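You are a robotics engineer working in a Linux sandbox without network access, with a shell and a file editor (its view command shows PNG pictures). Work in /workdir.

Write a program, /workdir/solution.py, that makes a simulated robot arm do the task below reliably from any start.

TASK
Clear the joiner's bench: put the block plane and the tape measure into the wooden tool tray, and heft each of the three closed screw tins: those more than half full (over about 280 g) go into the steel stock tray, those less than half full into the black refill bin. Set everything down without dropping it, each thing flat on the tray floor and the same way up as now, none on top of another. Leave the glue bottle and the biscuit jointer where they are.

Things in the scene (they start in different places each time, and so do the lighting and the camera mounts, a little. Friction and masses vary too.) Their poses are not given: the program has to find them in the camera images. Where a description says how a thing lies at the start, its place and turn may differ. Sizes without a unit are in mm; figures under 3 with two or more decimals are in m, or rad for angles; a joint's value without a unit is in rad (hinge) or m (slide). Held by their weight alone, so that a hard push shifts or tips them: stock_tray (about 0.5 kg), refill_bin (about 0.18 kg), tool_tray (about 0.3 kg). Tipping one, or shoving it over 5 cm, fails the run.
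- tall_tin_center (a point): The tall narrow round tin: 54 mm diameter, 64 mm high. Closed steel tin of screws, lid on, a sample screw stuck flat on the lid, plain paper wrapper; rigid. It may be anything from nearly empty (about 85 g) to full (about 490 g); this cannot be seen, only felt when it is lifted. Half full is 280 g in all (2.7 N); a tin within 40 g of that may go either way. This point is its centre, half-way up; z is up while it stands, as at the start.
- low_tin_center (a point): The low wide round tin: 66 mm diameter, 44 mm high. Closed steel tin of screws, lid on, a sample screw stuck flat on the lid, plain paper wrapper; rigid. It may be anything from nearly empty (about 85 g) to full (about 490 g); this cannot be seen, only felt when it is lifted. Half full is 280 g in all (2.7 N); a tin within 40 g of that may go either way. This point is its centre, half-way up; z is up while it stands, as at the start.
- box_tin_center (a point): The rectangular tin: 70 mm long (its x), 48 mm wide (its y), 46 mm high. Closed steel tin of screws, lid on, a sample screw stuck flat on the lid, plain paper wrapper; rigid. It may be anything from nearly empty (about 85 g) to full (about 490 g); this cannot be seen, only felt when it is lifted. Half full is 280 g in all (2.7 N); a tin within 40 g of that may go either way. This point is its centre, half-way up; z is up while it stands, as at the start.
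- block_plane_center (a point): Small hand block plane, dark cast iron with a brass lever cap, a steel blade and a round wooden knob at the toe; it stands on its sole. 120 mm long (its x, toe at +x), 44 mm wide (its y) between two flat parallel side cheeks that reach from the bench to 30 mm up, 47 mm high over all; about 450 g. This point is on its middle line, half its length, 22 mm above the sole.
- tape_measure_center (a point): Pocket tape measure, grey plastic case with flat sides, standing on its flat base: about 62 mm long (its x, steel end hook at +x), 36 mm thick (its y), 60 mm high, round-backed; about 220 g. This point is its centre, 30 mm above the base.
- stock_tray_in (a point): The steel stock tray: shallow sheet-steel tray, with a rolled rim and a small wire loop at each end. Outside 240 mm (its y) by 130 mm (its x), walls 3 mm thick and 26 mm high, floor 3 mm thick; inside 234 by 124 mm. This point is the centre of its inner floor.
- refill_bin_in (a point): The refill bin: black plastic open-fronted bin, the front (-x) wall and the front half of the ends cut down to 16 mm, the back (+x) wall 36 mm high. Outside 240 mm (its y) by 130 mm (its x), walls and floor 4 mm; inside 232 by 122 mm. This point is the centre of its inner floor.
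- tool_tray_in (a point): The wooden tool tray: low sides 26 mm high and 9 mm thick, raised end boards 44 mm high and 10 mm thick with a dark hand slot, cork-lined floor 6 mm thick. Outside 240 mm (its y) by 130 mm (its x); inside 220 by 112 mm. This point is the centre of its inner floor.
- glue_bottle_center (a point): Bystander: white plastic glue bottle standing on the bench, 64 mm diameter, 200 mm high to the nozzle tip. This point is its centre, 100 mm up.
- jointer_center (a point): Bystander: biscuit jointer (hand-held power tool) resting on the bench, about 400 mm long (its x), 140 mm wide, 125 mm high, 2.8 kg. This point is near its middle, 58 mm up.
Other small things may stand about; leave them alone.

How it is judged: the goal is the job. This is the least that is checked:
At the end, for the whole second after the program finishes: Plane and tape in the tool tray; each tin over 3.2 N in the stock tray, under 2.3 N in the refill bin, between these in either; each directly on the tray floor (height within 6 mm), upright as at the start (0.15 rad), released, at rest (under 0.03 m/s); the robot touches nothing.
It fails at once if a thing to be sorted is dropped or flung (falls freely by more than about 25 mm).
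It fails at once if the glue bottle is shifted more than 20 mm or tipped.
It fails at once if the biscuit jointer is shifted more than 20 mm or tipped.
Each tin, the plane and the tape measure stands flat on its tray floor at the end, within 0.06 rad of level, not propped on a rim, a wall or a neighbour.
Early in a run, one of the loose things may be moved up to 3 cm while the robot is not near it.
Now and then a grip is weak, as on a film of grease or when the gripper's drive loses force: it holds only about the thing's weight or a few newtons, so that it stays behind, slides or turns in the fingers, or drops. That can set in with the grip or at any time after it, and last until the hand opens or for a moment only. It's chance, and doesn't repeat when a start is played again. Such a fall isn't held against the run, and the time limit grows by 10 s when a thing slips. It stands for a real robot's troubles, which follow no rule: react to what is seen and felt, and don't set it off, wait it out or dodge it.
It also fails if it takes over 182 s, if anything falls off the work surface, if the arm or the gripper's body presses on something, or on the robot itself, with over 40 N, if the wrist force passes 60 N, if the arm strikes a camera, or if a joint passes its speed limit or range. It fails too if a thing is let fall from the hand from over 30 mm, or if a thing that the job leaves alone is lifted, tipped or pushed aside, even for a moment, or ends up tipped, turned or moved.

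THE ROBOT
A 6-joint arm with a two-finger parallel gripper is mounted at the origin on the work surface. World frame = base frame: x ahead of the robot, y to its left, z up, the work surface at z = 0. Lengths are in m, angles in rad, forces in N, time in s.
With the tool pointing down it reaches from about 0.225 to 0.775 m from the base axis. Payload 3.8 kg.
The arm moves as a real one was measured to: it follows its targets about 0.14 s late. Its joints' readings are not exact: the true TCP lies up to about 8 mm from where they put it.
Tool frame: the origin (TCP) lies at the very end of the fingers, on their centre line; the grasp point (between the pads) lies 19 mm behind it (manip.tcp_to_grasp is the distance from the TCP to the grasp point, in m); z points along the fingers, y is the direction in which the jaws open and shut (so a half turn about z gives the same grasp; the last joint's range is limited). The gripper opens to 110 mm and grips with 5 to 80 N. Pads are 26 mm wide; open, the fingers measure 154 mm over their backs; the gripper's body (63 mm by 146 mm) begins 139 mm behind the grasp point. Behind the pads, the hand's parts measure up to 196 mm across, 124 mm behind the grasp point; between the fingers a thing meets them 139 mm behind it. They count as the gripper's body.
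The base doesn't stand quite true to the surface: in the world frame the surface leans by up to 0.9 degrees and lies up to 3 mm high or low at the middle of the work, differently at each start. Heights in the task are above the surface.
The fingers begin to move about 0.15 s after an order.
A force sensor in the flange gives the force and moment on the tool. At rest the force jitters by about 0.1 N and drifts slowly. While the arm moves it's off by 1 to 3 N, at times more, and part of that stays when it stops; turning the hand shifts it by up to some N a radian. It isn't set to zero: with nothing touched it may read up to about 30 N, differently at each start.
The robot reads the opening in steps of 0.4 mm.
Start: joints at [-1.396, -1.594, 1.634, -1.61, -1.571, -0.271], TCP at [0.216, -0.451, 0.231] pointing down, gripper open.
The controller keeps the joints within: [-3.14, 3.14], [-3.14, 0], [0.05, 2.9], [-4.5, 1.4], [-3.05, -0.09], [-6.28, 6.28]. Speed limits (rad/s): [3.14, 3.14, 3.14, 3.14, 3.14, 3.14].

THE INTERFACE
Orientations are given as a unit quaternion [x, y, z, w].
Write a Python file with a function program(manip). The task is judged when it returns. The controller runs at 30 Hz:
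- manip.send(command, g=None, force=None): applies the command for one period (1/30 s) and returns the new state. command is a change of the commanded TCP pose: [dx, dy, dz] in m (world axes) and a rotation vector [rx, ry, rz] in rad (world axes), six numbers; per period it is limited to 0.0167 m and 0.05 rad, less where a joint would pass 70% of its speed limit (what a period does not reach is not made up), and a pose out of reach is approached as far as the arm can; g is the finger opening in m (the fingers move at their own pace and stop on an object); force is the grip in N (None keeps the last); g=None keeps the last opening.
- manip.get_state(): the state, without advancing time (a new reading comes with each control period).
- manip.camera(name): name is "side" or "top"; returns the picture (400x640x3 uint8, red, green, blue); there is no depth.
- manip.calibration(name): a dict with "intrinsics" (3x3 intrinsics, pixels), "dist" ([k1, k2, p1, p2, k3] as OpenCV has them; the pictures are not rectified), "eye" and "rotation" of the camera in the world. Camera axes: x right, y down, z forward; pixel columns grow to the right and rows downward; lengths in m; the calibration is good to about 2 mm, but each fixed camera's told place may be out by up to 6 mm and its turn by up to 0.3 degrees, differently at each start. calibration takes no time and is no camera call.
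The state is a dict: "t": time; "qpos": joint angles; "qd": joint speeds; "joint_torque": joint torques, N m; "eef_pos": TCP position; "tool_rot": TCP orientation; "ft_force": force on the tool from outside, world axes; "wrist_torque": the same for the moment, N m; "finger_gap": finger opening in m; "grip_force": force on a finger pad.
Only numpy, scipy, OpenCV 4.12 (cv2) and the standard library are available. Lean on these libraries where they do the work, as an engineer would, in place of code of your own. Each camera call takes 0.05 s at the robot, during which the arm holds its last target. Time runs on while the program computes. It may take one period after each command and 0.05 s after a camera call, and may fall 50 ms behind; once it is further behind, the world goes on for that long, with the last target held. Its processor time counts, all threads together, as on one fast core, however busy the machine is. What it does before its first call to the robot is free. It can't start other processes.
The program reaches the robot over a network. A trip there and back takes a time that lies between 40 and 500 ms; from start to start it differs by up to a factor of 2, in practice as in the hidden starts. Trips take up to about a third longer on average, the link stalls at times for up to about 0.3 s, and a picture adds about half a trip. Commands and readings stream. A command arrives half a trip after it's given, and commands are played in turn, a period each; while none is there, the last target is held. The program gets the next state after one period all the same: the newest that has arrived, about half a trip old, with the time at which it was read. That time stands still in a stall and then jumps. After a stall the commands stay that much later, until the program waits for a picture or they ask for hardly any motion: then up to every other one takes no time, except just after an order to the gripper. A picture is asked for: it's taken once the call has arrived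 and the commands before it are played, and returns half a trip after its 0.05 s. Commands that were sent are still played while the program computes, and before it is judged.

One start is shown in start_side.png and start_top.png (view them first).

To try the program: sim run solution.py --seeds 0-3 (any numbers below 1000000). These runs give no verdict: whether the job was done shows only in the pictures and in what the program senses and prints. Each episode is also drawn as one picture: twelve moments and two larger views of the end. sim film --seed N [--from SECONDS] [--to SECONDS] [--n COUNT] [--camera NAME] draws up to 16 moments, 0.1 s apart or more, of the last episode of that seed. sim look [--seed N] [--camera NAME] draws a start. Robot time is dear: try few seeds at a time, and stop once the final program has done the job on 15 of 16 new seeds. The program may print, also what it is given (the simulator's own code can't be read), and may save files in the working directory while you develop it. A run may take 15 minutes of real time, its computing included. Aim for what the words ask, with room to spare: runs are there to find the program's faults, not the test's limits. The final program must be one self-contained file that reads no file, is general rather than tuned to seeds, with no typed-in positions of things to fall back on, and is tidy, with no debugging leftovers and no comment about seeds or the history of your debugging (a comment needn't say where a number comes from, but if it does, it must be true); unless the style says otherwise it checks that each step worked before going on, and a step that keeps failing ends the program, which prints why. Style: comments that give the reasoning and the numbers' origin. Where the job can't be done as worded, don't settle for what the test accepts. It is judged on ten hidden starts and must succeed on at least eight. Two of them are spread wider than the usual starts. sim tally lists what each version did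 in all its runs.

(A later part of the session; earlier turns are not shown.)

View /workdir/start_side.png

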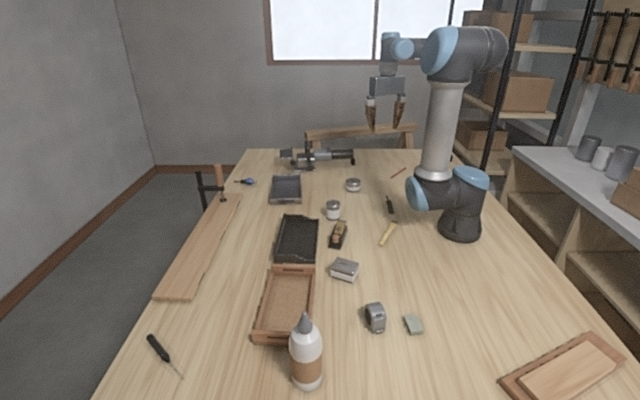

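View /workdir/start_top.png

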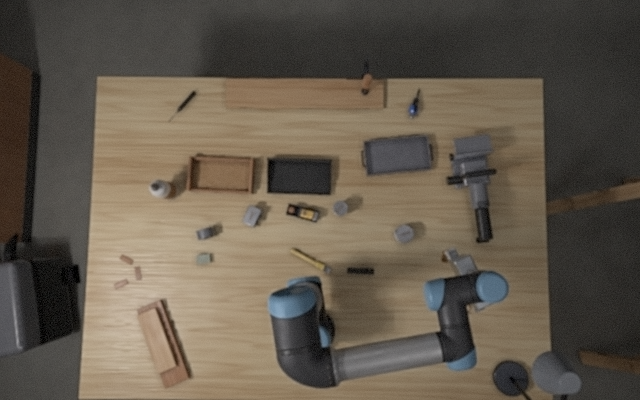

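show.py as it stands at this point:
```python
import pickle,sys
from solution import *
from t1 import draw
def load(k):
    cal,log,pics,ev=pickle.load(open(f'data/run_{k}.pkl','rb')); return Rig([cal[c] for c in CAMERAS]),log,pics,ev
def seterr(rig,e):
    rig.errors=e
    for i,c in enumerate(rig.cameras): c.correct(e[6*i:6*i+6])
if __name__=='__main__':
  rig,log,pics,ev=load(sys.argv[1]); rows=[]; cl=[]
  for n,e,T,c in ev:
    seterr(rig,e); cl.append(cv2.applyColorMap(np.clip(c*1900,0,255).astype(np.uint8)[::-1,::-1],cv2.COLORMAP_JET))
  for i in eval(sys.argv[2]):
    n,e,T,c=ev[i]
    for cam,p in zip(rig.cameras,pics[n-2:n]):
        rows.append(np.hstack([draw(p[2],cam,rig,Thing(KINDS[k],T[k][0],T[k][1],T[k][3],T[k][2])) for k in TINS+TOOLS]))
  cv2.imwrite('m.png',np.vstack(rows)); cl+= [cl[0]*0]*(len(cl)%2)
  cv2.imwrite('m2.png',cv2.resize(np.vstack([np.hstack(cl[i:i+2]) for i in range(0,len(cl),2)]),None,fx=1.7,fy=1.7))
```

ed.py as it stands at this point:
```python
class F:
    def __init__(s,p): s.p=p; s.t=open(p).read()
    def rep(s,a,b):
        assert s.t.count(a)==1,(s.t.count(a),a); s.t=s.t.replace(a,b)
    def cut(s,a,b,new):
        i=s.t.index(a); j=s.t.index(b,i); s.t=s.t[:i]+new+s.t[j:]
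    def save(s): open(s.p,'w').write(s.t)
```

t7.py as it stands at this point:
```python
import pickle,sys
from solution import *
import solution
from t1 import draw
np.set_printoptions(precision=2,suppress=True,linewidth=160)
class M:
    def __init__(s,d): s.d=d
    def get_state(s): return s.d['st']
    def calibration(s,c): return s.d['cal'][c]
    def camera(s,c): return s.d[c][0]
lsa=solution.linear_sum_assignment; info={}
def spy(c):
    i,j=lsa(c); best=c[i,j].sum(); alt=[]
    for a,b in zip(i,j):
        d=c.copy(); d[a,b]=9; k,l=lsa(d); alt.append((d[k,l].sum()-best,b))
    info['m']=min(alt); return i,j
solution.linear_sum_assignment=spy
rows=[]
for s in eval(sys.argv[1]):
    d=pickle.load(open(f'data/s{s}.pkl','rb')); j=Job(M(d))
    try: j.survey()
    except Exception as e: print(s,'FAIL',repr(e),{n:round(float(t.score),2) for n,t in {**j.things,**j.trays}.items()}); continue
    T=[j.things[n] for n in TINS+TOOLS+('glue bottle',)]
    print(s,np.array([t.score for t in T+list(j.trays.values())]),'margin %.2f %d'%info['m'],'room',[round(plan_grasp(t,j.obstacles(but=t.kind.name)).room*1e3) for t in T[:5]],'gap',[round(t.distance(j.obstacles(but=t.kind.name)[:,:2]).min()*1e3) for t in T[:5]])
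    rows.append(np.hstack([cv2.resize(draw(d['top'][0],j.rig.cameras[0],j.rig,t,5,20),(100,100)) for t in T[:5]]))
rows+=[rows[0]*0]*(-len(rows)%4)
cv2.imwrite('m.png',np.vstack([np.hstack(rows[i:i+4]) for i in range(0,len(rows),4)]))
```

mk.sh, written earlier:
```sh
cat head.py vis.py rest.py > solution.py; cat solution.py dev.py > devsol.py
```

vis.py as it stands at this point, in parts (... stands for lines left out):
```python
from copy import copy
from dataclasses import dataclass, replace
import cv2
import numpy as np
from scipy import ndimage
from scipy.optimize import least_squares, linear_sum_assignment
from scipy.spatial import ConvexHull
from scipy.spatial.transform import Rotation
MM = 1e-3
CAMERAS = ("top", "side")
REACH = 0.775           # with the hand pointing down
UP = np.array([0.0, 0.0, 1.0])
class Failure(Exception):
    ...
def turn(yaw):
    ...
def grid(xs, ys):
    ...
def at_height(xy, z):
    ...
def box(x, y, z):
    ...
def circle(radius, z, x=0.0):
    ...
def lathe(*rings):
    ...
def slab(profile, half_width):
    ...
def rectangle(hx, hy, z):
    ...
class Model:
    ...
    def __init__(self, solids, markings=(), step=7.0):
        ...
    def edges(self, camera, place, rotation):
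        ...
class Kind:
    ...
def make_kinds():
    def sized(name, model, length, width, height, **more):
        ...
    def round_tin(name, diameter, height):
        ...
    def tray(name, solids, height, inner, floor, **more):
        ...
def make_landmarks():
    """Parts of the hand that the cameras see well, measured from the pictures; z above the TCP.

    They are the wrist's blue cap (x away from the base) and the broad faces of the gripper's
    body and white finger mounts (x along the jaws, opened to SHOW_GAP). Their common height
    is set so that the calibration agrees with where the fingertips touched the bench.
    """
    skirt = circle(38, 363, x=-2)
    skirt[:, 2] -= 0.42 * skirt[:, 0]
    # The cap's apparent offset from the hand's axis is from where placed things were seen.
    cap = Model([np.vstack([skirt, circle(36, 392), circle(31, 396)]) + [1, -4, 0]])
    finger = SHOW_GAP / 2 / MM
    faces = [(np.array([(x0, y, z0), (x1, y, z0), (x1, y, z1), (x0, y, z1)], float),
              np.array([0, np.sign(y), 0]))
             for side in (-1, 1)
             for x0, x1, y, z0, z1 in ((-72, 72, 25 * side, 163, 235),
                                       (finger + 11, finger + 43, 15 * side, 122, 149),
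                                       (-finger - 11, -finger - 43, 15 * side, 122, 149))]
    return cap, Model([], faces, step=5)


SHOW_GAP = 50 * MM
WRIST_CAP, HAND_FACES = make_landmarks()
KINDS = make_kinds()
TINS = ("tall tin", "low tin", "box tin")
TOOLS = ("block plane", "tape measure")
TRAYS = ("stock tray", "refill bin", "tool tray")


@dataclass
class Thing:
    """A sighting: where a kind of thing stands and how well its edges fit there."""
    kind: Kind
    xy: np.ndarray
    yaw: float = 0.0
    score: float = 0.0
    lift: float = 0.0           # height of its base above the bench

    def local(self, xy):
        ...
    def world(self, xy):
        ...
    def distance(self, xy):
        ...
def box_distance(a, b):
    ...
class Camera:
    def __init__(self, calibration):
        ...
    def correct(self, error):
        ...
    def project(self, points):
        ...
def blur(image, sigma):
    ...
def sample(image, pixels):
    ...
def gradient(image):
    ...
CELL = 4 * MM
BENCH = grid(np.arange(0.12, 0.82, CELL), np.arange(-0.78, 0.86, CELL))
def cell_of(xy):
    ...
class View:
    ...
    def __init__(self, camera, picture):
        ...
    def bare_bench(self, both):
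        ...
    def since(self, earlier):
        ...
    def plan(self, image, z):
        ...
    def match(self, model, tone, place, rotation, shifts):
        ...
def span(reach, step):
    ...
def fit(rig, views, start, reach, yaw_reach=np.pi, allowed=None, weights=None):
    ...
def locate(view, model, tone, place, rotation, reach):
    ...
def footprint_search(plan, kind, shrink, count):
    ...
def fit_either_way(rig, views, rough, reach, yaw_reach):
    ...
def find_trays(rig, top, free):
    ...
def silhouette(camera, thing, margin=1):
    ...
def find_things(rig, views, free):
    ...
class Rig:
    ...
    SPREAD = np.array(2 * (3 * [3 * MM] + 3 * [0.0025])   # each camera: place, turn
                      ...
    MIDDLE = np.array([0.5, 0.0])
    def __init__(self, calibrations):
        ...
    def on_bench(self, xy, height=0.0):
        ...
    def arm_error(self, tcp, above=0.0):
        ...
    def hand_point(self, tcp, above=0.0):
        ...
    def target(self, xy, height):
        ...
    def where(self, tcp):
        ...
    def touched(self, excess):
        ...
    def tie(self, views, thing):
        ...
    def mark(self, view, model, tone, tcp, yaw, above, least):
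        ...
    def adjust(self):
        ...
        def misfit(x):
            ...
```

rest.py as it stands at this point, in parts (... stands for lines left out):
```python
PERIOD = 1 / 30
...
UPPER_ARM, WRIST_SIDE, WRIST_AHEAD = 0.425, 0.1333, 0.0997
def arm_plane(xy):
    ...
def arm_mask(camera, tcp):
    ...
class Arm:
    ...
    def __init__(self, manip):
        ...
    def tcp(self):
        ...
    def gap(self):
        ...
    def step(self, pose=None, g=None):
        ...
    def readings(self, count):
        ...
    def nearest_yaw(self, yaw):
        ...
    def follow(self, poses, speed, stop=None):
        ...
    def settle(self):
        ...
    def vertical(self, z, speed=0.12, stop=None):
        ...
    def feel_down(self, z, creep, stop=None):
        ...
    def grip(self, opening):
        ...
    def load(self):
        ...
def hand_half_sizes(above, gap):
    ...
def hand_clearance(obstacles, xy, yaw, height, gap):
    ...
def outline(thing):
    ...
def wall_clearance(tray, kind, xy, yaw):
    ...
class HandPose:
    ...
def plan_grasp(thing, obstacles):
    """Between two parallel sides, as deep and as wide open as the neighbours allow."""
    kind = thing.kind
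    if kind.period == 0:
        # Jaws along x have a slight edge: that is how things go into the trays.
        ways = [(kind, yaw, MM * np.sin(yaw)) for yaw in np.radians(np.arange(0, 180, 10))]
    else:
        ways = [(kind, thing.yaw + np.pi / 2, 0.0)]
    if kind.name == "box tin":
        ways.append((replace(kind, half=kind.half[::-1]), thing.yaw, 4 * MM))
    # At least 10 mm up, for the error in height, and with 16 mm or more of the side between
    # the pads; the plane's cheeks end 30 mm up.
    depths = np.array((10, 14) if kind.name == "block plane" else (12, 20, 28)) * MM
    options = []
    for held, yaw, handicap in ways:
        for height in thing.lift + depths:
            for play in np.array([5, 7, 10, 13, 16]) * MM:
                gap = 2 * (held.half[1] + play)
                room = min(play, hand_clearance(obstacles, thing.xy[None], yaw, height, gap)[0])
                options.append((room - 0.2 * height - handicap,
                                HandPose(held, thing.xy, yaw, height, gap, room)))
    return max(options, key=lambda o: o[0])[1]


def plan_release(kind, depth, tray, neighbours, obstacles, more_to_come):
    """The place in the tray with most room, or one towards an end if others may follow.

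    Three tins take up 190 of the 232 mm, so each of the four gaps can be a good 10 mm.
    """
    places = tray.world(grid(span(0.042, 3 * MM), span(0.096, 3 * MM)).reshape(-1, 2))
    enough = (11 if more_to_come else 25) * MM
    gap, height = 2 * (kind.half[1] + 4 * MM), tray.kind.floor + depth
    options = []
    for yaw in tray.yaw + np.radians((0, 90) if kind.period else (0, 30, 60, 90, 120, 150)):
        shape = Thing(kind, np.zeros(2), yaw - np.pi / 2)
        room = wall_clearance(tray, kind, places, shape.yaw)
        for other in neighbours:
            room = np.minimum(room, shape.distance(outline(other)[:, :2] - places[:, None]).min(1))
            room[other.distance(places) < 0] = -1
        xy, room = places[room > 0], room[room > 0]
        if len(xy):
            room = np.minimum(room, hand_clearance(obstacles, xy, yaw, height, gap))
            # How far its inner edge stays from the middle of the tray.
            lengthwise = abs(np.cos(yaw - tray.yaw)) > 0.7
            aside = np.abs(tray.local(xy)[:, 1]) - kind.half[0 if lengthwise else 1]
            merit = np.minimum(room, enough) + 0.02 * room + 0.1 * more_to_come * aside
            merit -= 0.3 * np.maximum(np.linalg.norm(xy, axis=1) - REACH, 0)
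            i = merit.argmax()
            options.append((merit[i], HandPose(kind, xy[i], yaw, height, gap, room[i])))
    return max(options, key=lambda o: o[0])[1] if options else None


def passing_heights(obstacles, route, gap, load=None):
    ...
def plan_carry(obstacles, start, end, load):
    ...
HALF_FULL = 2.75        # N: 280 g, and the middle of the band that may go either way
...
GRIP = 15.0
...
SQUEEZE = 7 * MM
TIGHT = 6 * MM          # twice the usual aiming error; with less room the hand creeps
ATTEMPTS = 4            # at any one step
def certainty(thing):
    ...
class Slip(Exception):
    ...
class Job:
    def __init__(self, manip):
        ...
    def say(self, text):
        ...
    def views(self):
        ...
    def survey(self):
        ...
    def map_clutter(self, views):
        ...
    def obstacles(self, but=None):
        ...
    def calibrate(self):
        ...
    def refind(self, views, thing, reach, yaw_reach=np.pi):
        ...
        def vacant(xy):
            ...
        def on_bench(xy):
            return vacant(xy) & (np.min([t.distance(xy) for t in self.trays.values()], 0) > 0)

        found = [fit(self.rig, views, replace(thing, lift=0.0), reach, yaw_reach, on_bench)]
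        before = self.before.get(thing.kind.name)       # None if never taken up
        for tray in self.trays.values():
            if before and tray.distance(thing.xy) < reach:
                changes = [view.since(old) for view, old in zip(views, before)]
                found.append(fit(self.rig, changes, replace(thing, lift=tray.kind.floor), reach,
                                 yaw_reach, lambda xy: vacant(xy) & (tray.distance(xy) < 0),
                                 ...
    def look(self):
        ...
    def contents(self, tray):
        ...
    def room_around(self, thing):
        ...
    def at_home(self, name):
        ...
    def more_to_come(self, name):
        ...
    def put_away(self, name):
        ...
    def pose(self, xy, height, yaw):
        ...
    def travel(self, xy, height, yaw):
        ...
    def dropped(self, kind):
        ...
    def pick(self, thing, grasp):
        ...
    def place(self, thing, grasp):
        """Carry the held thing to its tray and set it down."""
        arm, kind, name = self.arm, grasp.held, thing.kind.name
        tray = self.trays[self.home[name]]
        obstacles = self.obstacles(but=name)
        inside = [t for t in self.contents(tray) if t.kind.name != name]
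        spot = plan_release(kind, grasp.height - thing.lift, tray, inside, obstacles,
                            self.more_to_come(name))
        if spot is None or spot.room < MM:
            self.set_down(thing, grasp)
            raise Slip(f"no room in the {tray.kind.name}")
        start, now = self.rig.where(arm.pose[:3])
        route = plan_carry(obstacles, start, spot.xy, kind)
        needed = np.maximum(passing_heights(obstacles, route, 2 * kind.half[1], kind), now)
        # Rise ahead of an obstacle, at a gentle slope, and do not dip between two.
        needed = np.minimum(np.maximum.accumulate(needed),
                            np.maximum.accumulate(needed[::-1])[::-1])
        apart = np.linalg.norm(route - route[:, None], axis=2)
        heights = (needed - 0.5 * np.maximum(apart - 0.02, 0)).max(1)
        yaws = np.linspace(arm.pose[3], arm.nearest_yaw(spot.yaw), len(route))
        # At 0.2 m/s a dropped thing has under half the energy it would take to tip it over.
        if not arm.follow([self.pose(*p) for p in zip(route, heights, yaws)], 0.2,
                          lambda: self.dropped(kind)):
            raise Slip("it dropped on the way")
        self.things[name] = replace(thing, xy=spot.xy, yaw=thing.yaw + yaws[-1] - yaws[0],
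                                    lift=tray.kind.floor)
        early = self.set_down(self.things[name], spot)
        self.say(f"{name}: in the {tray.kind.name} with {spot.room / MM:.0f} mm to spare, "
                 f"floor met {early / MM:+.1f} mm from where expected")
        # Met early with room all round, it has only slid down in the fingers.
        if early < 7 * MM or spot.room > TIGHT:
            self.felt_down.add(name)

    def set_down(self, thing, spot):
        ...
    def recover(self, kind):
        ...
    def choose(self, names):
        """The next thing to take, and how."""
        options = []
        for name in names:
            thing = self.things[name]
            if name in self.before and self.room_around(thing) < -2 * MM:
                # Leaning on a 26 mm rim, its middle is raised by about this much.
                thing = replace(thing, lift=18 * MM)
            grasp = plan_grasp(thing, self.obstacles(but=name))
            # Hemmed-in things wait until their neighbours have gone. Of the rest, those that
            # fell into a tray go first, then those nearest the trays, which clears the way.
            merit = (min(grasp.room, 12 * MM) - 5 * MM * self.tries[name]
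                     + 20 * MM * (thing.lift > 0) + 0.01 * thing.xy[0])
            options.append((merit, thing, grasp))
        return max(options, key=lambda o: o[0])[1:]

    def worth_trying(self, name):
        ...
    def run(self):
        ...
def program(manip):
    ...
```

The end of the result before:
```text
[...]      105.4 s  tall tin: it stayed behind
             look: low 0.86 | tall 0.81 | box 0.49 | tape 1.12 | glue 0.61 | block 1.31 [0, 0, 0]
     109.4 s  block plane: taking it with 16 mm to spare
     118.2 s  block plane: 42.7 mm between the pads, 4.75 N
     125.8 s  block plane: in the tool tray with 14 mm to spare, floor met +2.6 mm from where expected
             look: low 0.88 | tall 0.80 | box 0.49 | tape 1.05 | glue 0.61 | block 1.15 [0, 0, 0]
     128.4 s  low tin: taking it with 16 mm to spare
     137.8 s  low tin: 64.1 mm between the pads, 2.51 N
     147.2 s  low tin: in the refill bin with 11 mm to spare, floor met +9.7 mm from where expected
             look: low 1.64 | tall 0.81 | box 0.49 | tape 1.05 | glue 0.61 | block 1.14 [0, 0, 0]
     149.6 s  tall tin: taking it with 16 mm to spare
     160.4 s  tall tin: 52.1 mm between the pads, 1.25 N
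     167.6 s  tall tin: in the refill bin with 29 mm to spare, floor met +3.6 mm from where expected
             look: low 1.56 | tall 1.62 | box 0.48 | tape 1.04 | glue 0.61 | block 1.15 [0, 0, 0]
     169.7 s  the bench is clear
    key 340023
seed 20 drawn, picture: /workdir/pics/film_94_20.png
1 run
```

```bash
cd /workdir; python3 show.py 379839 "[1,2,-1]"; python3 - <<'E'
import pickle,numpy as np,glob
np.set_printoptions(precision=1,suppress=True,linewidth=200)
for k in (379839,340023,321849,379307,325647):
    cal,log,pics,ev=pickle.load(open(f'/workdir/data/run_{k}.pkl','rb')); S=[l[3] for l in log]
    g=np.array([s['grip_force'] for s in S]); t=np.array([s['t'] for s in S]); on=np.where((g[1:]>1)&(g[:-1]<=1))[0]; off=np.where((g[1:]<=1)&(g[:-1]>1))[0]
    for a in on:
        b=off[off>a][0]
        if t[b]-t[a]<4:
            f0=np.mean([s['ft_force'][2] for s in S[a-8:a-2]]); ii=range(a+1,b+2,3)
            print(k,round(t[a]),'z',np.array([S[i]['eef_pos'][2]*1e3 for i in ii]).round(),'\n   F',np.array([f0-S[i]['ft_force'][2] for i in ii]),'\n   grip',g[ii].round(),'\n   gap',np.array([S[i]['finger_gap']*1e3 for i in ii]))
E
```

View /workdir/m.png

```text
379839 37 z [49. 49. 49. 49. 49. 49. 49. 49.] 
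   F [-2.8 -2.7 -3.  -2.9 -2.8 -3.9 -2.2 -2.1] 
   grip [12. 12. 12. 12. 12.  5.  1.  1.] 
   gap [69.9 68.8 68.8 68.8 68.8 70.2 73.5 73.8]
379839 48 z [49. 49. 49. 49. 49. 50. 53. 58.] 
   F [-5.6 -5.  -4.8 -4.7 -4.3 -3.7 -2.7  0.3] 
   grip [13. 12. 12. 12. 12. 12. 11.  0.] 
   gap [69.9 68.4 68.4 68.4 68.4 67.3 61.9 59.4]
379839 60 z [49. 49. 49. 49. 49. 50. 52. 56.] 
   F [-7.  -6.7 -5.9 -6.  -6.  -4.9 -5.3  0.5] 
   grip [14. 13. 13. 13. 13. 13. 13.  1.] 
   gap [69.5 68.1 67.7 67.7 67.7 67.3 63.4 59.7]
379839 112 z [20. 20. 20. 20. 20. 21. 25. 31. 39. 47. 55. 63. 71.] 
   F [ 0.3 -0.5 -0.3 -0.7  2.8  3.6  3.8  3.8  3.   3.6  3.9  3.2  0.3] 
   grip [16. 15. 15. 15. 15. 15. 15. 15. 15. 15. 15. 15.  0.] 
   gap [52.1 52.1 52.1 52.1 52.1 52.1 52.1 52.1 51.8 51.4 51.  49.6 47.4]
379839 144 z [17. 17. 17. 17. 17. 18. 21. 27. 34. 42. 50. 58. 65.] 
   F [-0.2 -0.5 -0.  -0.4  0.3  1.   1.2  1.   0.9  0.4  0.2  0.9 -0.4] 
   grip [ 1. 15. 11.  4.  4.  4.  4.  4.  4.  4.  4.  4.  0.] 
   gap [38.4 35.5 35.5 35.8 35.8 35.8 35.8 35.8 35.8 35.8 35.5 35.1 31.1]
340023 104 z [18. 18. 18. 18. 18. 20. 23. 30. 37. 45. 53. 61. 69.] 
   F [-1.8 -0.5 -0.   0.2  0.7  0.7  1.4  1.3  1.5  0.4  0.5  0.3  0.6] 
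   grip [16. 15.  8.  5.  5.  5.  5.  5.  5.  5.  5.  5.  5.] 
   gap [52.1 52.1 52.5 53.2 53.2 53.2 53.2 53.2 53.2 52.9 52.5 51.8 50. ]
321849 56 z [16. 16. 16. 16. 16. 16. 19. 25. 32.] 
   F [ 0.5  0.6 -0.2 -0.1  1.5  1.7  2.1  2.1  1.3] 
   grip [15. 15. 15. 15. 15. 15. 15. 15. 15.] 
   gap [42.7 42.7 42.7 42.7 42.7 42.7 42.4 41.6 39.8]
321849 70 z [19. 19. 19. 19. 19. 19. 20. 25. 32. 39. 47.] 
   F [-1.3 -0.   0.3  0.3 -0.1  2.2  2.6  2.8  2.   2.7  2.1] 
   grip [ 2. 15. 15. 15. 15. 15. 15. 15. 15. 10. 10.] 
   gap [65.9 64.1 64.1 64.1 64.1 64.1 64.1 64.1 64.1 63.4 61.2]
379307 18 z [16. 16. 16. 16. 16. 17. 20. 25. 34. 42. 49. 57. 66.] 
   F [ 0.  -0.3  0.3  0.4  0.8  1.5  1.8  2.   1.   0.7  0.2  1.3  0.6] 
   grip [15. 15. 11.  9.  9.  9.  9.  9.  9.  9.  9.  9.  9.] 
   gap [52.1 52.1 52.5 52.5 52.5 52.5 52.5 52.5 52.5 52.5 52.1 51.4 49.6]
379307 113 z [17. 17. 17. 17. 17. 18. 20. 27. 34. 41. 50. 58. 65.] 
   F [-2.6 -0.5 -0.3 -0.3  1.3  2.4  2.1  1.9  2.1  1.7  0.8  1.2  0.2] 
   grip [ 7. 15. 15. 15. 15. 15. 15. 15. 15. 15. 15. 15.  1.] 
   gap [35.8 35.5 35.1 35.1 35.1 35.1 35.1 35.1 35.1 34.8 34.4 33.3 30. ]
325647 79 z [ 9.  9.  9.  9.  9. 10. 13. 19. 26. 33. 42. 49. 57. 63.] 
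   F [-0.5 -0.4 -0.2 -0.5  1.2  1.2  1.6  2.3  1.5  1.5  2.1  1.1  1.4 -1.3] 
   grip [15. 15. 15. 15. 15. 15. 15. 15. 15. 15. 15. 15. 15.  1.] 
   gap [35.5 35.5 35.1 35.1 35.1 35.1 35.1 35.1 35.1 35.1 34.8 34.  32.9 30. ]
```

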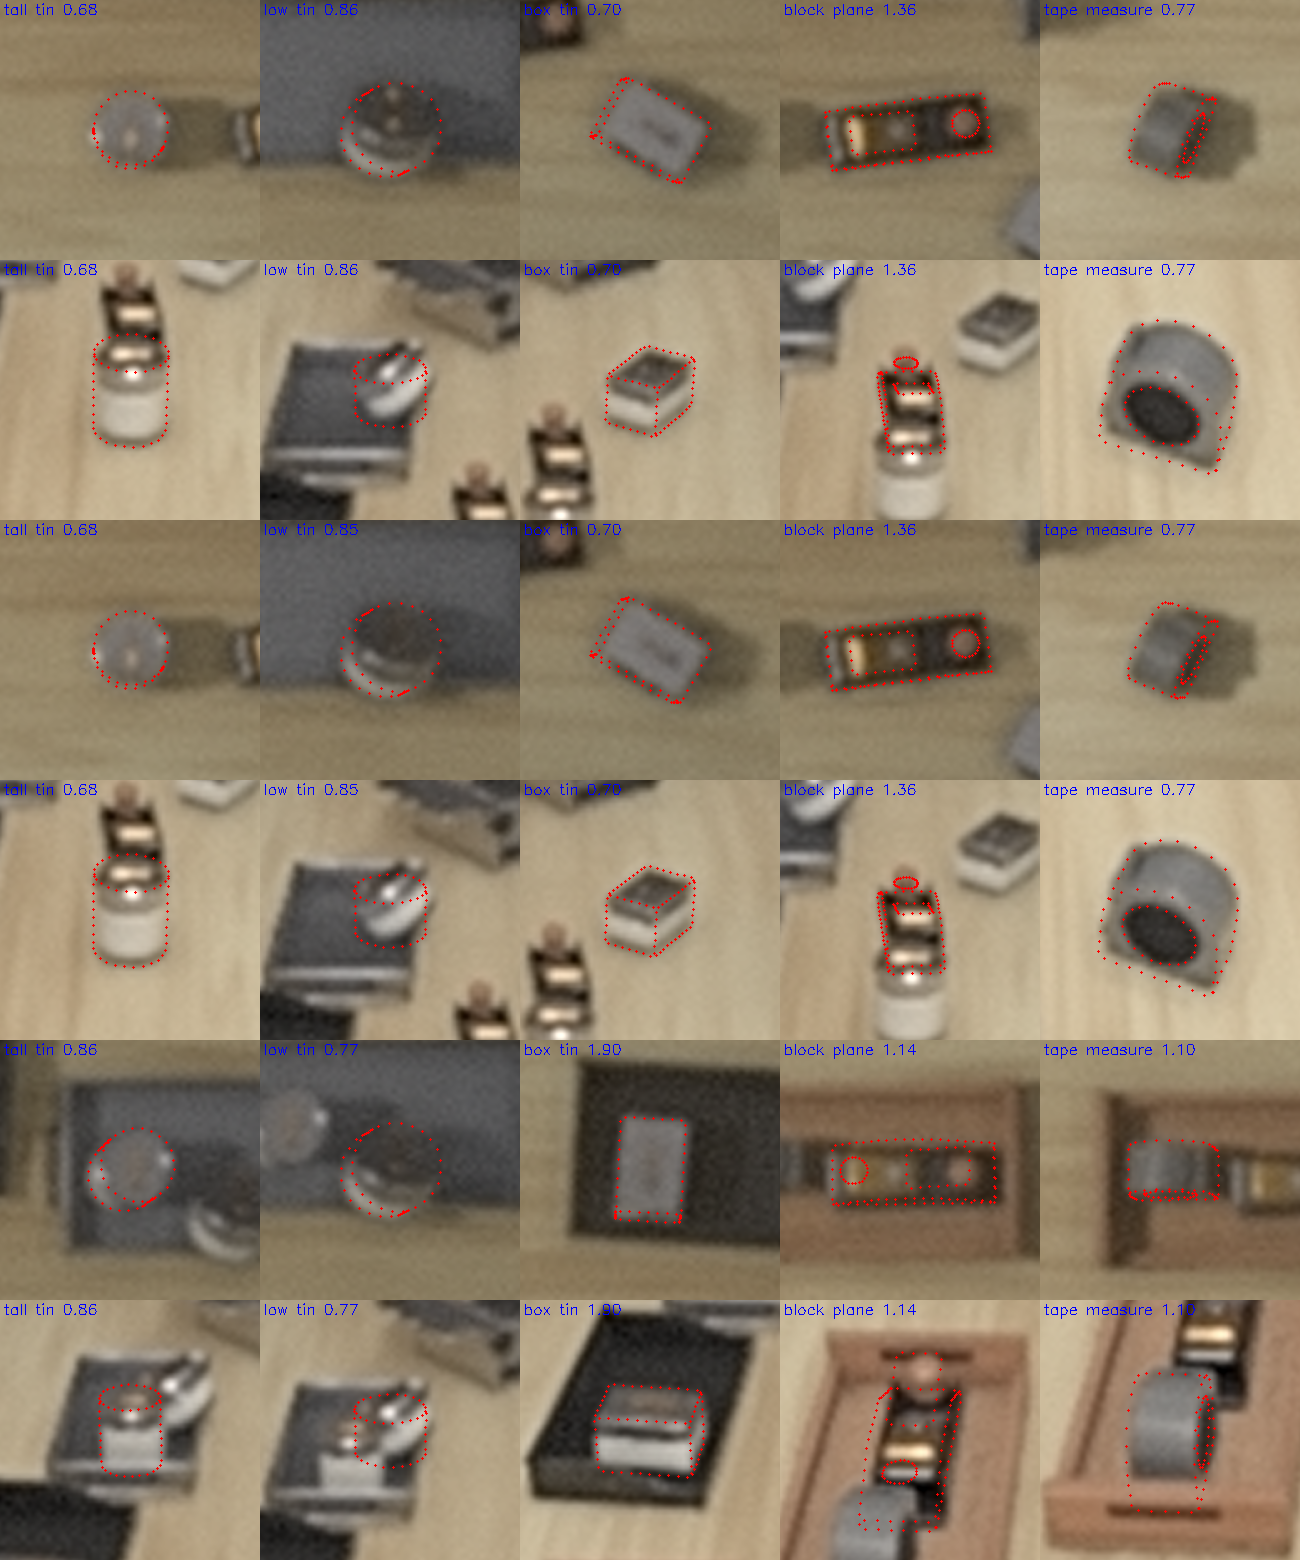

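```bash
cd /workdir; python3 - <<'E'
from ed import F
v=F('vis.py')
v.rep("    lift: float = 0.0           # height of its base above the bench\n","    lift: float = 0.0           # height of its base above the bench\n    leaning: bool = False       # it fell and lies across a rim\n")
v.save()
r=F('rest.py')
r.rep('''    options = []
    for held, yaw, handicap in ways:
''','''    if thing.leaning:
        # It is tilted about the rim, so only jaws along the rim meet it squarely.
        rim = obstacles[thing.distance(obstacles[:, :2]) < 0, :2]
        along = np.linalg.svd(rim - rim.mean(0))[2][0]
        ways = [(held, yaw, -0.05 * abs(along @ turn(yaw)[:2, 0])) for held, yaw, _ in ways]
        depths = [14 * MM]                      # the fingertips stay just above the rim
    options = []
    for held, yaw, handicap in ways:
''')
r.rep("replace(thing, lift=18 * MM)","replace(thing, lift=18 * MM, leaning=True)")
r.rep("                                    lift=tray.kind.floor)\n        early","                                    lift=tray.kind.floor, leaning=False)\n        early")
r.rep('''        # Met early with room all round, it has only slid down in the fingers.
        if early < 7 * MM or spot.room > TIGHT:''','''        # Met early with room all round, it has only slid down in the fingers. One that was
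        # taken up tilted shifts as it settles, so the cameras must find it again.
        if (early < 7 * MM or spot.room > TIGHT) and not thing.leaning:''')
r.save()
E
sh mk.sh; (cat devsol.py inj.py; echo "FAULT.update({'low tin':'rim'})") > i1.py; sim run i1.py --seeds 21 | cut -c1-130
```

```text
seed 21: stopped at 30.98 s: the program stopped with an error, or used up its computing time (30.98 s, 1.78 s of it while the pro
  peaks (forces smoothed over 0.04 s; joint_speed as a share of its limit): {'wrist_N': 9.62, 'joint_speed': 0.32}
  printed:
    Traceback (most recent call last):
      File "/workdir/i1.py", line 1289, in program
        try: _program(s)
             ~~~~~~~~^^^
      File "/workdir/i1.py", line 1265, in program
        Job(manip).run()
        ~~~~~~~~~~~~~~^^
      File "/workdir/i1.py", line 1245, in run
        thing, grasp = self.choose(seen)
                       ~~~~~~~~~~~^^^^^^
      File "/workdir/i1.py", line 1213, in choose
        grasp = plan_grasp(thing, self.obstacles(but=name))
      File "/workdir/i1.py", line 798, in plan_grasp
        for height in thing.lift + depths:
                      ~~~~~~~~~~~^~~~~~~~
    TypeError: unsupported operand type(s) for +: 'float' and 'list'
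             look: tape 0.77 d=[ 0 -7] | box 0.70 d=[ 2 -7] | tall 0.68 d=[ 0 -5] | glue 0.57 d=[ 1 -5] | low 0.87 d=[ 2 -7] | blo
      10.3 s  low tin: taking it with 16 mm to spare
      18.7 s  low tin: 64.1 mm between the pads, 3.17 N
      27.9 s  low tin: INJECTED rim
             look: tape 0.77 | box 0.70 | tall 0.68 | glue 0.56 | low 0.86 d=[  78 -652] | block 1.36 [0, 0, 0]
    key 379839
seed 21 drawn, picture: /workdir/pics/film_95_21.png
1 run
```

```bash
cd /workdir; sed -i 's/depths = \[14 \* MM\]            /depths = np.array([14 * MM])  /' rest.py; sh mk.sh; (cat devsol.py inj.py; echo "FAULT.update({'low tin':'rim'})") > i1.py; sim run i1.py --seeds 21 | cut -c1-130; python3 show.py 379839 "[-1]"; sed -n 735,905p solution.py
```

View /workdir/m.png

```text
seed 21: ran (150.21 s, 5.03 s of it while the program computed)
  peaks (forces smoothed over 0.04 s; joint_speed as a share of its limit): {'wrist_N': 20.3, 'joint_speed': 0.47}
  printed:
             look: tape 0.77 d=[ 0 -7] | box 0.71 d=[ 1 -8] | tall 0.68 d=[ 0 -6] | glue 0.57 d=[ 1 -6] | low 0.88 d=[ 0 -8] | blo
      10.3 s  low tin: taking it with 16 mm to spare
      18.8 s  low tin: 64.1 mm between the pads, 3.18 N
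      28.1 s  low tin: INJECTED rim
             look: tape 0.77 | box 0.70 | tall 0.68 | glue 0.56 | low 0.87 d=[  80 -652] | block 1.35 [0, 0, 0]
      30.8 s  low tin: taking it with 16 mm to spare
      39.3 s  low tin: 64.1 mm between the pads, 3.15 N
      47.2 s  low tin: in the stock tray with 12 mm to spare, floor met +14.2 mm from where expected
             look: tape 0.77 | box 0.70 | tall 0.68 | glue 0.57 | low 1.39 d=[ 1 -8] | block 1.36 [0, 0, 0]
      50.4 s  low tin: taking it with 10 mm to spare
      60.1 s  low tin: 64.1 mm between the pads, 3.18 N
      66.3 s  low tin: in the stock tray with 12 mm to spare, floor met -1.1 mm from where expected
             look: tape 0.77 | box 0.70 | tall 0.68 | glue 0.57 | low 1.01 | block 1.36 [0, 0, 0]
      69.6 s  block plane: taking it with 16 mm to spare
      78.8 s  block plane: 42.7 mm between the pads, 5.00 N
      87.7 s  block plane: in the tool tray with 11 mm to spare, floor met -0.1 mm from where expected
             look: tape 0.77 | box 0.70 | tall 0.69 | glue 0.56 | low 0.99 | block 1.26 [0, 0, 0]
      90.3 s  tall tin: taking it with 16 mm to spare
      99.8 s  tall tin: 52.1 mm between the pads, 3.67 N
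     107.7 s  tall tin: in the stock tray with 12 mm to spare, floor met -0.9 mm from where expected
             look: tape 0.77 | box 0.69 | tall 0.92 | glue 0.57 | low 0.90 | block 1.25 [0, 0, 0]
     110.2 s  box tin: taking it with 16 mm to spare
     118.8 s  box tin: 47.1 mm between the pads, 2.43 N
     125.1 s  box tin: in the refill bin with 26 mm to spare, floor met +0.9 mm from where expected
             look: tape 0.77 | box 1.91 | tall 0.92 | glue 0.56 | low 0.89 | block 1.26 [0, 0, 0]
     127.5 s  tape measure: taking it with 16 mm to spare
     137.3 s  tape measure: 35.5 mm between the pads, 1.97 N
     145.7 s  tape measure: in the tool tray with 13 mm to spare, floor met -1.5 mm from where expected
             look: tape 1.12 | box 1.92 | tall 0.92 | glue 0.56 | low 0.87 | block 1.13 [0, 0, 0]
     148.2 s  the bench is clear
    key 379839
seed 21 drawn, picture: /workdir/pics/film_96_21.png
1 run
    return box_distance(np.abs(ox - hx) - along, np.abs(oy - hy) - across).min(1, initial=1.0)


def outline(thing):
    """A thing as obstacle points."""
    kind = thing.kind
    if kind.name == "glue bottle":
        points = lathe((32, 135), (22, 160), (12, 180), (5, 200)) * MM
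    elif kind.period == 0:
        points = circle(kind.half[0], kind.height)
    else:
        sizes = [kind.half] + ([kind.inner] if kind.inner else [])
        xy = np.vstack([np.linspace(a, b, int(np.linalg.norm(b - a) / (8 * MM)), endpoint=False)
                        for size in sizes for corners in [rectangle(*size, 0)[:, :2]]
                        for a, b in zip(corners, np.roll(corners, 1, 0))])
        heights = np.full(len(xy), kind.height)
        if kind.name == "refill bin":
            heights = np.interp(xy[:, 0], [-0.035, 0.0], [0.016, 0.036])
        elif kind.name == "tool tray":
            heights[np.abs(xy[:, 1]) < kind.inner[1] - MM] = 0.026
        points = at_height(xy, heights)
    return at_height(thing.world(points[:, :2]), points[:, 2] + thing.lift)


def wall_clearance(tray, kind, xy, yaw):
    """From the footprint of a thing at each xy to the nearest wall; negative if not inside."""
    extent = np.array(kind.half)
    if kind.period:
        extent = np.abs(turn(yaw - tray.yaw)[:2, :2]) @ extent
    return (tray.kind.inner - extent - np.abs(tray.local(xy))).min(-1)


@dataclass
class HandPose:
    held: Kind                  # with its half sizes across and along the jaws
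    xy: np.ndarray
    yaw: float
    height: float               # of the fingertips above the bench
    gap: float
    room: float                 # least clearance


def plan_grasp(thing, obstacles):
    """Between two parallel sides, as deep and as wide open as the neighbours allow."""
    kind = thing.kind
    if kind.period == 0:
        # Jaws along x have a slight edge: that is how things go into the trays.
        ways = [(kind, yaw, MM * np.sin(yaw)) for yaw in np.radians(np.arange(0, 180, 10))]
    else:
        ways = [(kind, thing.yaw + np.pi / 2, 0.0)]
    if kind.name == "box tin":
        ways.append((replace(kind, half=kind.half[::-1]), thing.yaw, 4 * MM))
    # At least 10 mm up, for the error in height, and with 16 mm or more of the side between
    # the pads; the plane's cheeks end 30 mm up.
    depths = np.array((10, 14) if kind.name == "block plane" else (12, 20, 28)) * MM
    if thing.leaning:
        # It is tilted about the rim, so only jaws along the rim meet it squarely.
        rim = obstacles[thing.distance(obstacles[:, :2]) < 0, :2]
        along = np.linalg.svd(rim - rim.mean(0))[2][0]
        ways = [(held, yaw, -0.05 * abs(along @ turn(yaw)[:2, 0])) for held, yaw, _ in ways]
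        depths = np.array([14 * MM])            # the fingertips stay just above the rim
    options = []
    for held, yaw, handicap in ways:
        for height in thing.lift + depths:
            for play in np.array([5, 7, 10, 13, 16]) * MM:
                gap = 2 * (held.half[1] + play)
                room = min(play, hand_clearance(obstacles, thing.xy[None], yaw, height, gap)[0])
                options.append((room - 0.2 * height - handicap,
                                HandPose(held, thing.xy, yaw, height, gap, room)))
    return max(options, key=lambda o: o[0])[1]


def plan_release(kind, depth, tray, neighbours, obstacles, more_to_come):
    """The place in the tray with most room, or one towards an end if others may follow.

    Three tins take up 190 of the 232 mm, so each of the four gaps can be a good 10 mm.
    """
    places = tray.world(grid(span(0.042, 3 * MM), span(0.096, 3 * MM)).reshape(-1, 2))
    enough = (11 if more_to_come else 25) * MM
    gap, height = 2 * (kind.half[1] + 4 * MM), tray.kind.floor + depth
    options = []
    for yaw in tray.yaw + np.radians((0, 90) if kind.period else (0, 30, 60, 90, 120, 150)):
        shape = Thing(kind, np.zeros(2), yaw - np.pi / 2)
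        room = wall_clearance(tray, kind, places, shape.yaw)
        for other in neighbours:
            room = np.minimum(room, shape.distance(outline(other)[:, :2] - places[:, None]).min(1))
            room[other.distance(places) < 0] = -1
        xy, room = places[room > 0], room[room > 0]
        if len(xy):
            room = np.minimum(room, hand_clearance(obstacles, xy, yaw, height, gap))
            # How far its inner edge stays from the middle of the tray.
            lengthwise = abs(np.cos(yaw - tray.yaw)) > 0.7
            aside = np.abs(tray.local(xy)[:, 1]) - kind.half[0 if lengthwise else 1]
            merit = np.minimum(room, enough) + 0.02 * room + 0.1 * more_to_come * aside
            merit -= 0.3 * np.maximum(np.linalg.norm(xy, axis=1) - REACH, 0)
            i = merit.argmax()
            options.append((merit[i], HandPose(kind, xy[i], yaw, height, gap, room[i])))
    return max(options, key=lambda o: o[0])[1] if options else None


def passing_heights(obstacles, route, gap, load=None):
    """For each point of a route, the fingertip height at which a turning hand passes all.

    A load is allowed to have slid right down to the fingertips and still not touch.
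    """
    distance = np.linalg.norm(obstacles[:, :2] - route[:, None], axis=2) - 15 * MM
    above = np.linspace(0, 0.16, 33)
    radius = np.hypot(*hand_half_sizes(above, gap)) + 1e-6 * above
    # How far up the hand an obstacle at this distance would meet it.
    meets = np.interp(distance, radius, above, right=1.0)
    needed = obstacles[:, 2] - meets + 20 * MM
    if load:
        reach = np.hypot(*load.half) if load.period else load.half[0]
        needed = np.where(distance < reach, obstacles[:, 2] + load.height - 5 * MM, needed)
    return needed.max(1, initial=0.0)


def plan_carry(obstacles, start, end, load):
    """A low curve that spends little of its length over anything.

    A thing that drops onto flat bench stays upright; one that hits a rim or a tin may not.
    """
    obstacles = obstacles[::2]
    t = np.linspace(0, 1, 25)[:, None]
    along = (end - start) * [0, 1]
    options = []
    for out in (0.0, -0.08, -0.16, 0.08):
        for back in (0.0, -0.1, -0.2, -0.3):
            for square in (0.0, 0.3):
                first, second = start + [out, 0] + 0.2 * along, end + [back, 0] - square * along
                route = ((1 - t) ** 3 * start + 3 * t * (1 - t) * ((1 - t) * first + t * second)
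                         + t ** 3 * end)
                if np.linalg.norm(route, axis=1).min() < min(0.27, np.linalg.norm(start) - MM):
                    continue
                lengths = np.linalg.norm(np.diff(route, axis=0), axis=1)
                heights = passing_heights(obstacles, route, 2 * load.half[1], load)
                over = heights[1:] > load.height + 5 * MM
                # A length over something counts fourfold, a millimetre of height sixfold.
                options.append((lengths @ (1 + 3 * over) + 6 * heights.max(), route))
    return min(options, key=lambda o: o[0])[1] if options else np.linspace(start, end, 25)


# --------------------------------------------------------------------------------------
# The job
# --------------------------------------------------------------------------------------

HALF_FULL = 2.75        # N: 280 g, and the middle of the band that may go either way
# Two pads with a friction of about 1 (measured) then hold 30 N: six times the heaviest
# thing, yet a thing that meets the floor slides long before the wrist's limit of 60 N.
GRIP = 15.0
# The jaws are ordered only this far inside a thing's width. Ordered shut, they would snap
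# over the edge of a thing that slides out, and wedge it away.
SQUEEZE = 7 * MM
TIGHT = 6 * MM          # twice the usual aiming error; with less room the hand creeps
ATTEMPTS = 4            # at any one step


def certainty(thing):
    """Positive for a believable sighting. True ones score 0.65 or more on the bench, and
    0.4 or more for a steel tin in the steel tray."""
    return thing.score - (0.25 if thing.lift else 0.5)


class Slip(Exception):
    """This attempt at a thing has gone wrong; look again and retry."""


class Job:
    def __init__(self, manip):
        self.manip = manip
        self.arm = Arm(manip)
```

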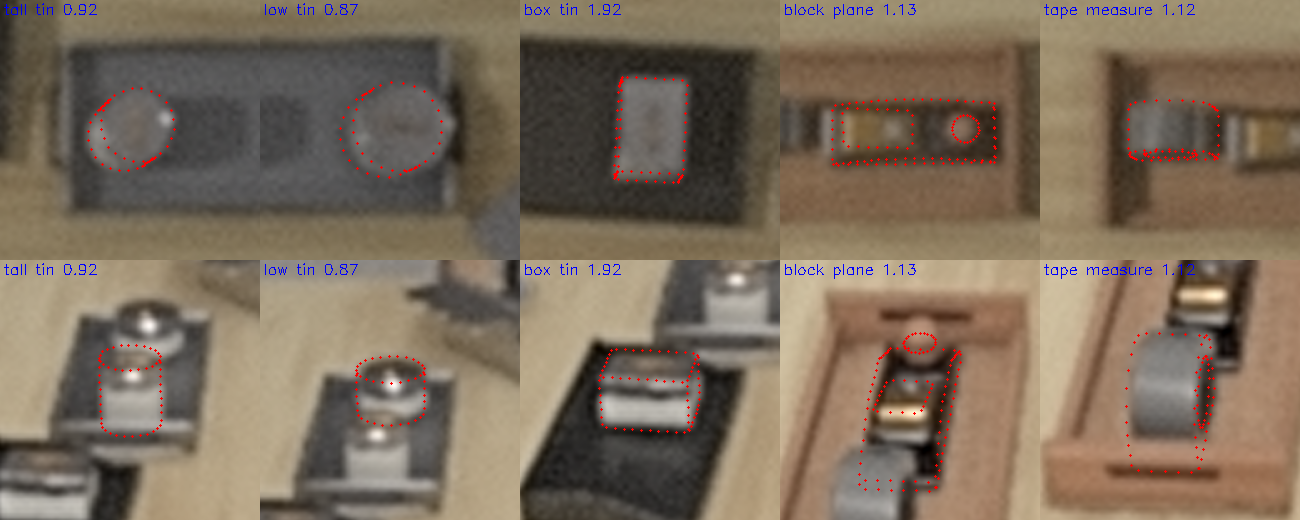

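```bash
cd /workdir; python3 - <<'E'
from ed import F
r=F('rest.py')
r.rep("            merit = np.minimum(room, enough)","            # Room counts in full up to `enough`; packing and reach then break the ties.\n            merit = np.minimum(room, enough)")
r.rep('''    A load is allowed to have slid right down to the fingertips and still not touch.
''','''    The margins, 15 mm sideways and 20 mm up, cover aiming errors and rounded corners. A
    load is allowed to have slid right down to the fingertips and still not touch.
''')
r.rep('''    options = []
    for out in''','''    options = []
    # Cubic Bezier curves that swing more or less towards the base, where the bench is clearest.
    for out in''')
r.save()
E
sh mk.sh; awk 'length>100{print FILENAME": "FNR}' solution.py; OMP_NUM_THREADS=1 python3 t7.py "range(60)" 2>&1 | grep -cE "FAIL|Warn"; md5sum solution.py; sim run solution.py --seeds 100-107 > f1.log; grep -vE "taking it with 1[0-6]|drawn" f1.log | sed 's/between the pads//; s/from where expected//; s/(forces.*limit)//'
```

```text
0
379e9e682a019b863e143efb6b015fda  solution.py
seed 100: ran (124.62 s, 4.32 s of it while the program computed)
  peaks : {'wrist_N': 25.2, 'joint_speed': 0.49}
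  printed:
      20.4 s  tall tin: 52.1 mm , 2.36 N
      29.9 s  tall tin: in the refill bin with 11 mm to spare, floor met -1.7 mm 
      41.4 s  block plane: 42.7 mm , 4.57 N
      49.2 s  block plane: in the tool tray with 11 mm to spare, floor met +2.3 mm 
      59.4 s  box tin: it stayed behind
      72.8 s  tape measure: 35.8 mm , 2.24 N
      81.4 s  tape measure: in the tool tray with 13 mm to spare, floor met +1.1 mm 
      94.1 s  low tin: 64.1 mm , 1.19 N
     100.9 s  low tin: in the refill bin with 11 mm to spare, floor met +0.2 mm 
     113.0 s  box tin: 47.4 mm , 4.63 N
     120.2 s  box tin: in the stock tray with 27 mm to spare, floor met +0.4 mm 
     122.8 s  the bench is clear
seed 101: ran (115.7 s, 3.49 s of it while the program computed)
  peaks : {'wrist_N': 13.14, 'joint_speed': 0.5}
  printed:
      19.6 s  box tin: 69.1 mm , 1.20 N
      26.9 s  box tin: in the refill bin with 10 mm to spare, floor met +1.6 mm 
      38.5 s  block plane: 42.7 mm , 3.88 N
      48.0 s  block plane: in the tool tray with 11 mm to spare, floor met -0.4 mm 
      59.8 s  tape measure: 35.8 mm , 2.28 N
      69.3 s  tape measure: in the tool tray with 13 mm to spare, floor met +1.4 mm 
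      81.4 s  tall tin: 52.5 mm , 1.75 N
      92.1 s  tall tin: in the refill bin with 11 mm to spare, floor met +3.0 mm 
     103.5 s  low tin: 64.1 mm , 1.19 N
     111.5 s  low tin: in the refill bin with 13 mm to spare, floor met +2.2 mm 
     113.9 s  the bench is clear
seed 102: ran (110.66 s, 3.43 s of it while the program computed)
  peaks : {'wrist_N': 18.54, 'joint_speed': 0.55}
  printed:
      20.7 s  block plane: 42.7 mm , 4.53 N
      27.9 s  block plane: in the tool tray with 11 mm to spare, floor met +1.5 mm 
      39.4 s  low tin: 64.1 mm , 1.78 N
      46.7 s  low tin: in the refill bin with 11 mm to spare, floor met +1.5 mm 
      57.6 s  box tin: 47.1 mm , 2.24 N
      64.6 s  box tin: in the refill bin with 11 mm to spare, floor met +2.0 mm 
      76.5 s  tape measure: 35.1 mm , 2.53 N
      85.2 s  tape measure: in the tool tray with 13 mm to spare, floor met +3.0 mm 
      97.8 s  tall tin: 52.1 mm , 1.47 N
     106.3 s  tall tin: in the refill bin with 12 mm to spare, floor met +2.2 mm 
     108.8 s  the bench is clear
seed 103: ran (125.54 s, 4.47 s of it while the program computed)
  peaks : {'wrist_N': 15.19, 'joint_speed': 0.52}
  printed:
      20.2 s  box tin: it slid out while being hefted
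      34.6 s  tape measure: 35.5 mm , 2.26 N
      42.2 s  tape measure: in the tool tray with 13 mm to spare, floor met +1.7 mm 
      54.0 s  block plane: 42.4 mm , 4.71 N
      62.0 s  block plane: in the tool tray with 14 mm to spare, floor met +1.9 mm 
      74.3 s  low tin: 64.1 mm , 1.43 N
      81.5 s  low tin: in the refill bin with 11 mm to spare, floor met +3.4 mm 
      94.0 s  tall tin: 52.1 mm , 1.37 N
     103.5 s  tall tin: in the refill bin with 11 mm to spare, floor met +3.5 mm 
     115.4 s  box tin: 47.1 mm , 4.70 N
     121.7 s  box tin: in the stock tray with 27 mm to spare, floor met +0.5 mm 
     123.6 s  the bench is clear
seed 104: ran (116.77 s, 4.45 s of it while the program computed)
  peaks : {'wrist_N': 15.6, 'joint_speed': 0.53}
  printed:
      20.4 s  tall tin: 52.1 mm , 2.65 N
      29.7 s  tall tin: in the refill bin with 11 mm to spare, floor met -4.4 mm 
      41.5 s  tape measure: 36.6 mm , 2.16 N
      48.5 s  tape measure: in the tool tray with 13 mm to spare, floor met +0.1 mm 
      59.6 s  low tin: 64.1 mm , 2.26 N
      69.9 s  low tin: in the refill bin with 11 mm to spare, floor met -3.3 mm 
      82.2 s  box tin: 47.1 mm , 2.33 N
      89.9 s  box tin: in the refill bin with 10 mm to spare, floor met +0.4 mm 
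     102.9 s  block plane: 42.7 mm , 4.63 N
     112.2 s  block plane: in the tool tray with 14 mm to spare, floor met -3.9 mm 
     114.8 s  the bench is clear
seed 105: ran (111.96 s, 3.67 s of it while the program computed)
  peaks : {'wrist_N': 16.31, 'joint_speed': 0.49}
  printed:
      20.2 s  tape measure: 36.9 mm , 1.97 N
      28.0 s  tape measure: in the tool tray with 13 mm to spare, floor met +0.8 mm 
      39.1 s  block plane: 42.7 mm , 3.84 N
      49.7 s  block plane: in the tool tray with 14 mm to spare, floor met +6.8 mm 
      61.3 s  tall tin: 52.1 mm , 4.24 N
      70.8 s  tall tin: in the stock tray with 12 mm to spare, floor met -2.6 mm 
      81.7 s  low tin: 64.1 mm , 4.27 N
      88.2 s  low tin: in the stock tray with 12 mm to spare, floor met -0.0 mm 
     100.5 s  box tin: 47.4 mm , 2.10 N
     108.0 s  box tin: in the refill bin with 26 mm to spare, floor met -1.7 mm 
     110.1 s  the bench is clear
seed 106: ran (111.43 s, 3.98 s of it while the program computed)
  peaks : {'wrist_N': 13.35, 'joint_speed': 0.56}
  printed:
      19.6 s  low tin: 64.1 mm , 4.26 N
      25.8 s  low tin: in the stock tray with 12 mm to spare, floor met +2.5 mm 
      38.1 s  box tin: 47.1 mm , 1.26 N
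      46.3 s  box tin: in the refill bin with 11 mm to spare, floor met -0.5 mm 
      58.8 s  tall tin: 52.1 mm , 1.43 N
      67.5 s  tall tin: in the refill bin with 28 mm to spare, floor met +0.8 mm 
      78.0 s  block plane: 42.4 mm , 4.76 N
      86.7 s  block plane: in the tool tray with 11 mm to spare, floor met +5.9 mm 
      98.1 s  tape measure: 35.5 mm , 2.40 N
     107.1 s  tape measure: in the tool tray with 13 mm to spare, floor met +5.2 mm 
     109.6 s  the bench is clear
seed 107: ran (109.73 s, 3.85 s of it while the program computed)
  peaks : {'wrist_N': 20.02, 'joint_speed': 0.58}
  printed:
      20.1 s  low tin: 64.1 mm , 1.79 N
      27.6 s  low tin: in the refill bin with 11 mm to spare, floor met +1.7 mm 
      40.1 s  tape measure: 36.6 mm , 1.94 N
      48.4 s  tape measure: in the tool tray with 13 mm to spare, floor met -1.4 mm 
      59.5 s  block plane: 42.4 mm , 4.40 N
      67.6 s  block plane: in the tool tray with 14 mm to spare, floor met -0.7 mm 
      78.7 s  box tin: 47.1 mm , 3.50 N
      86.5 s  box tin: in the stock tray with 12 mm to spare, floor met +0.3 mm 
      99.0 s  tall tin: 52.1 mm , 2.22 N
     105.8 s  tall tin: in the refill bin with 29 mm to spare, floor met -0.2 mm 
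     107.8 s  the bench is clear
8 run
```

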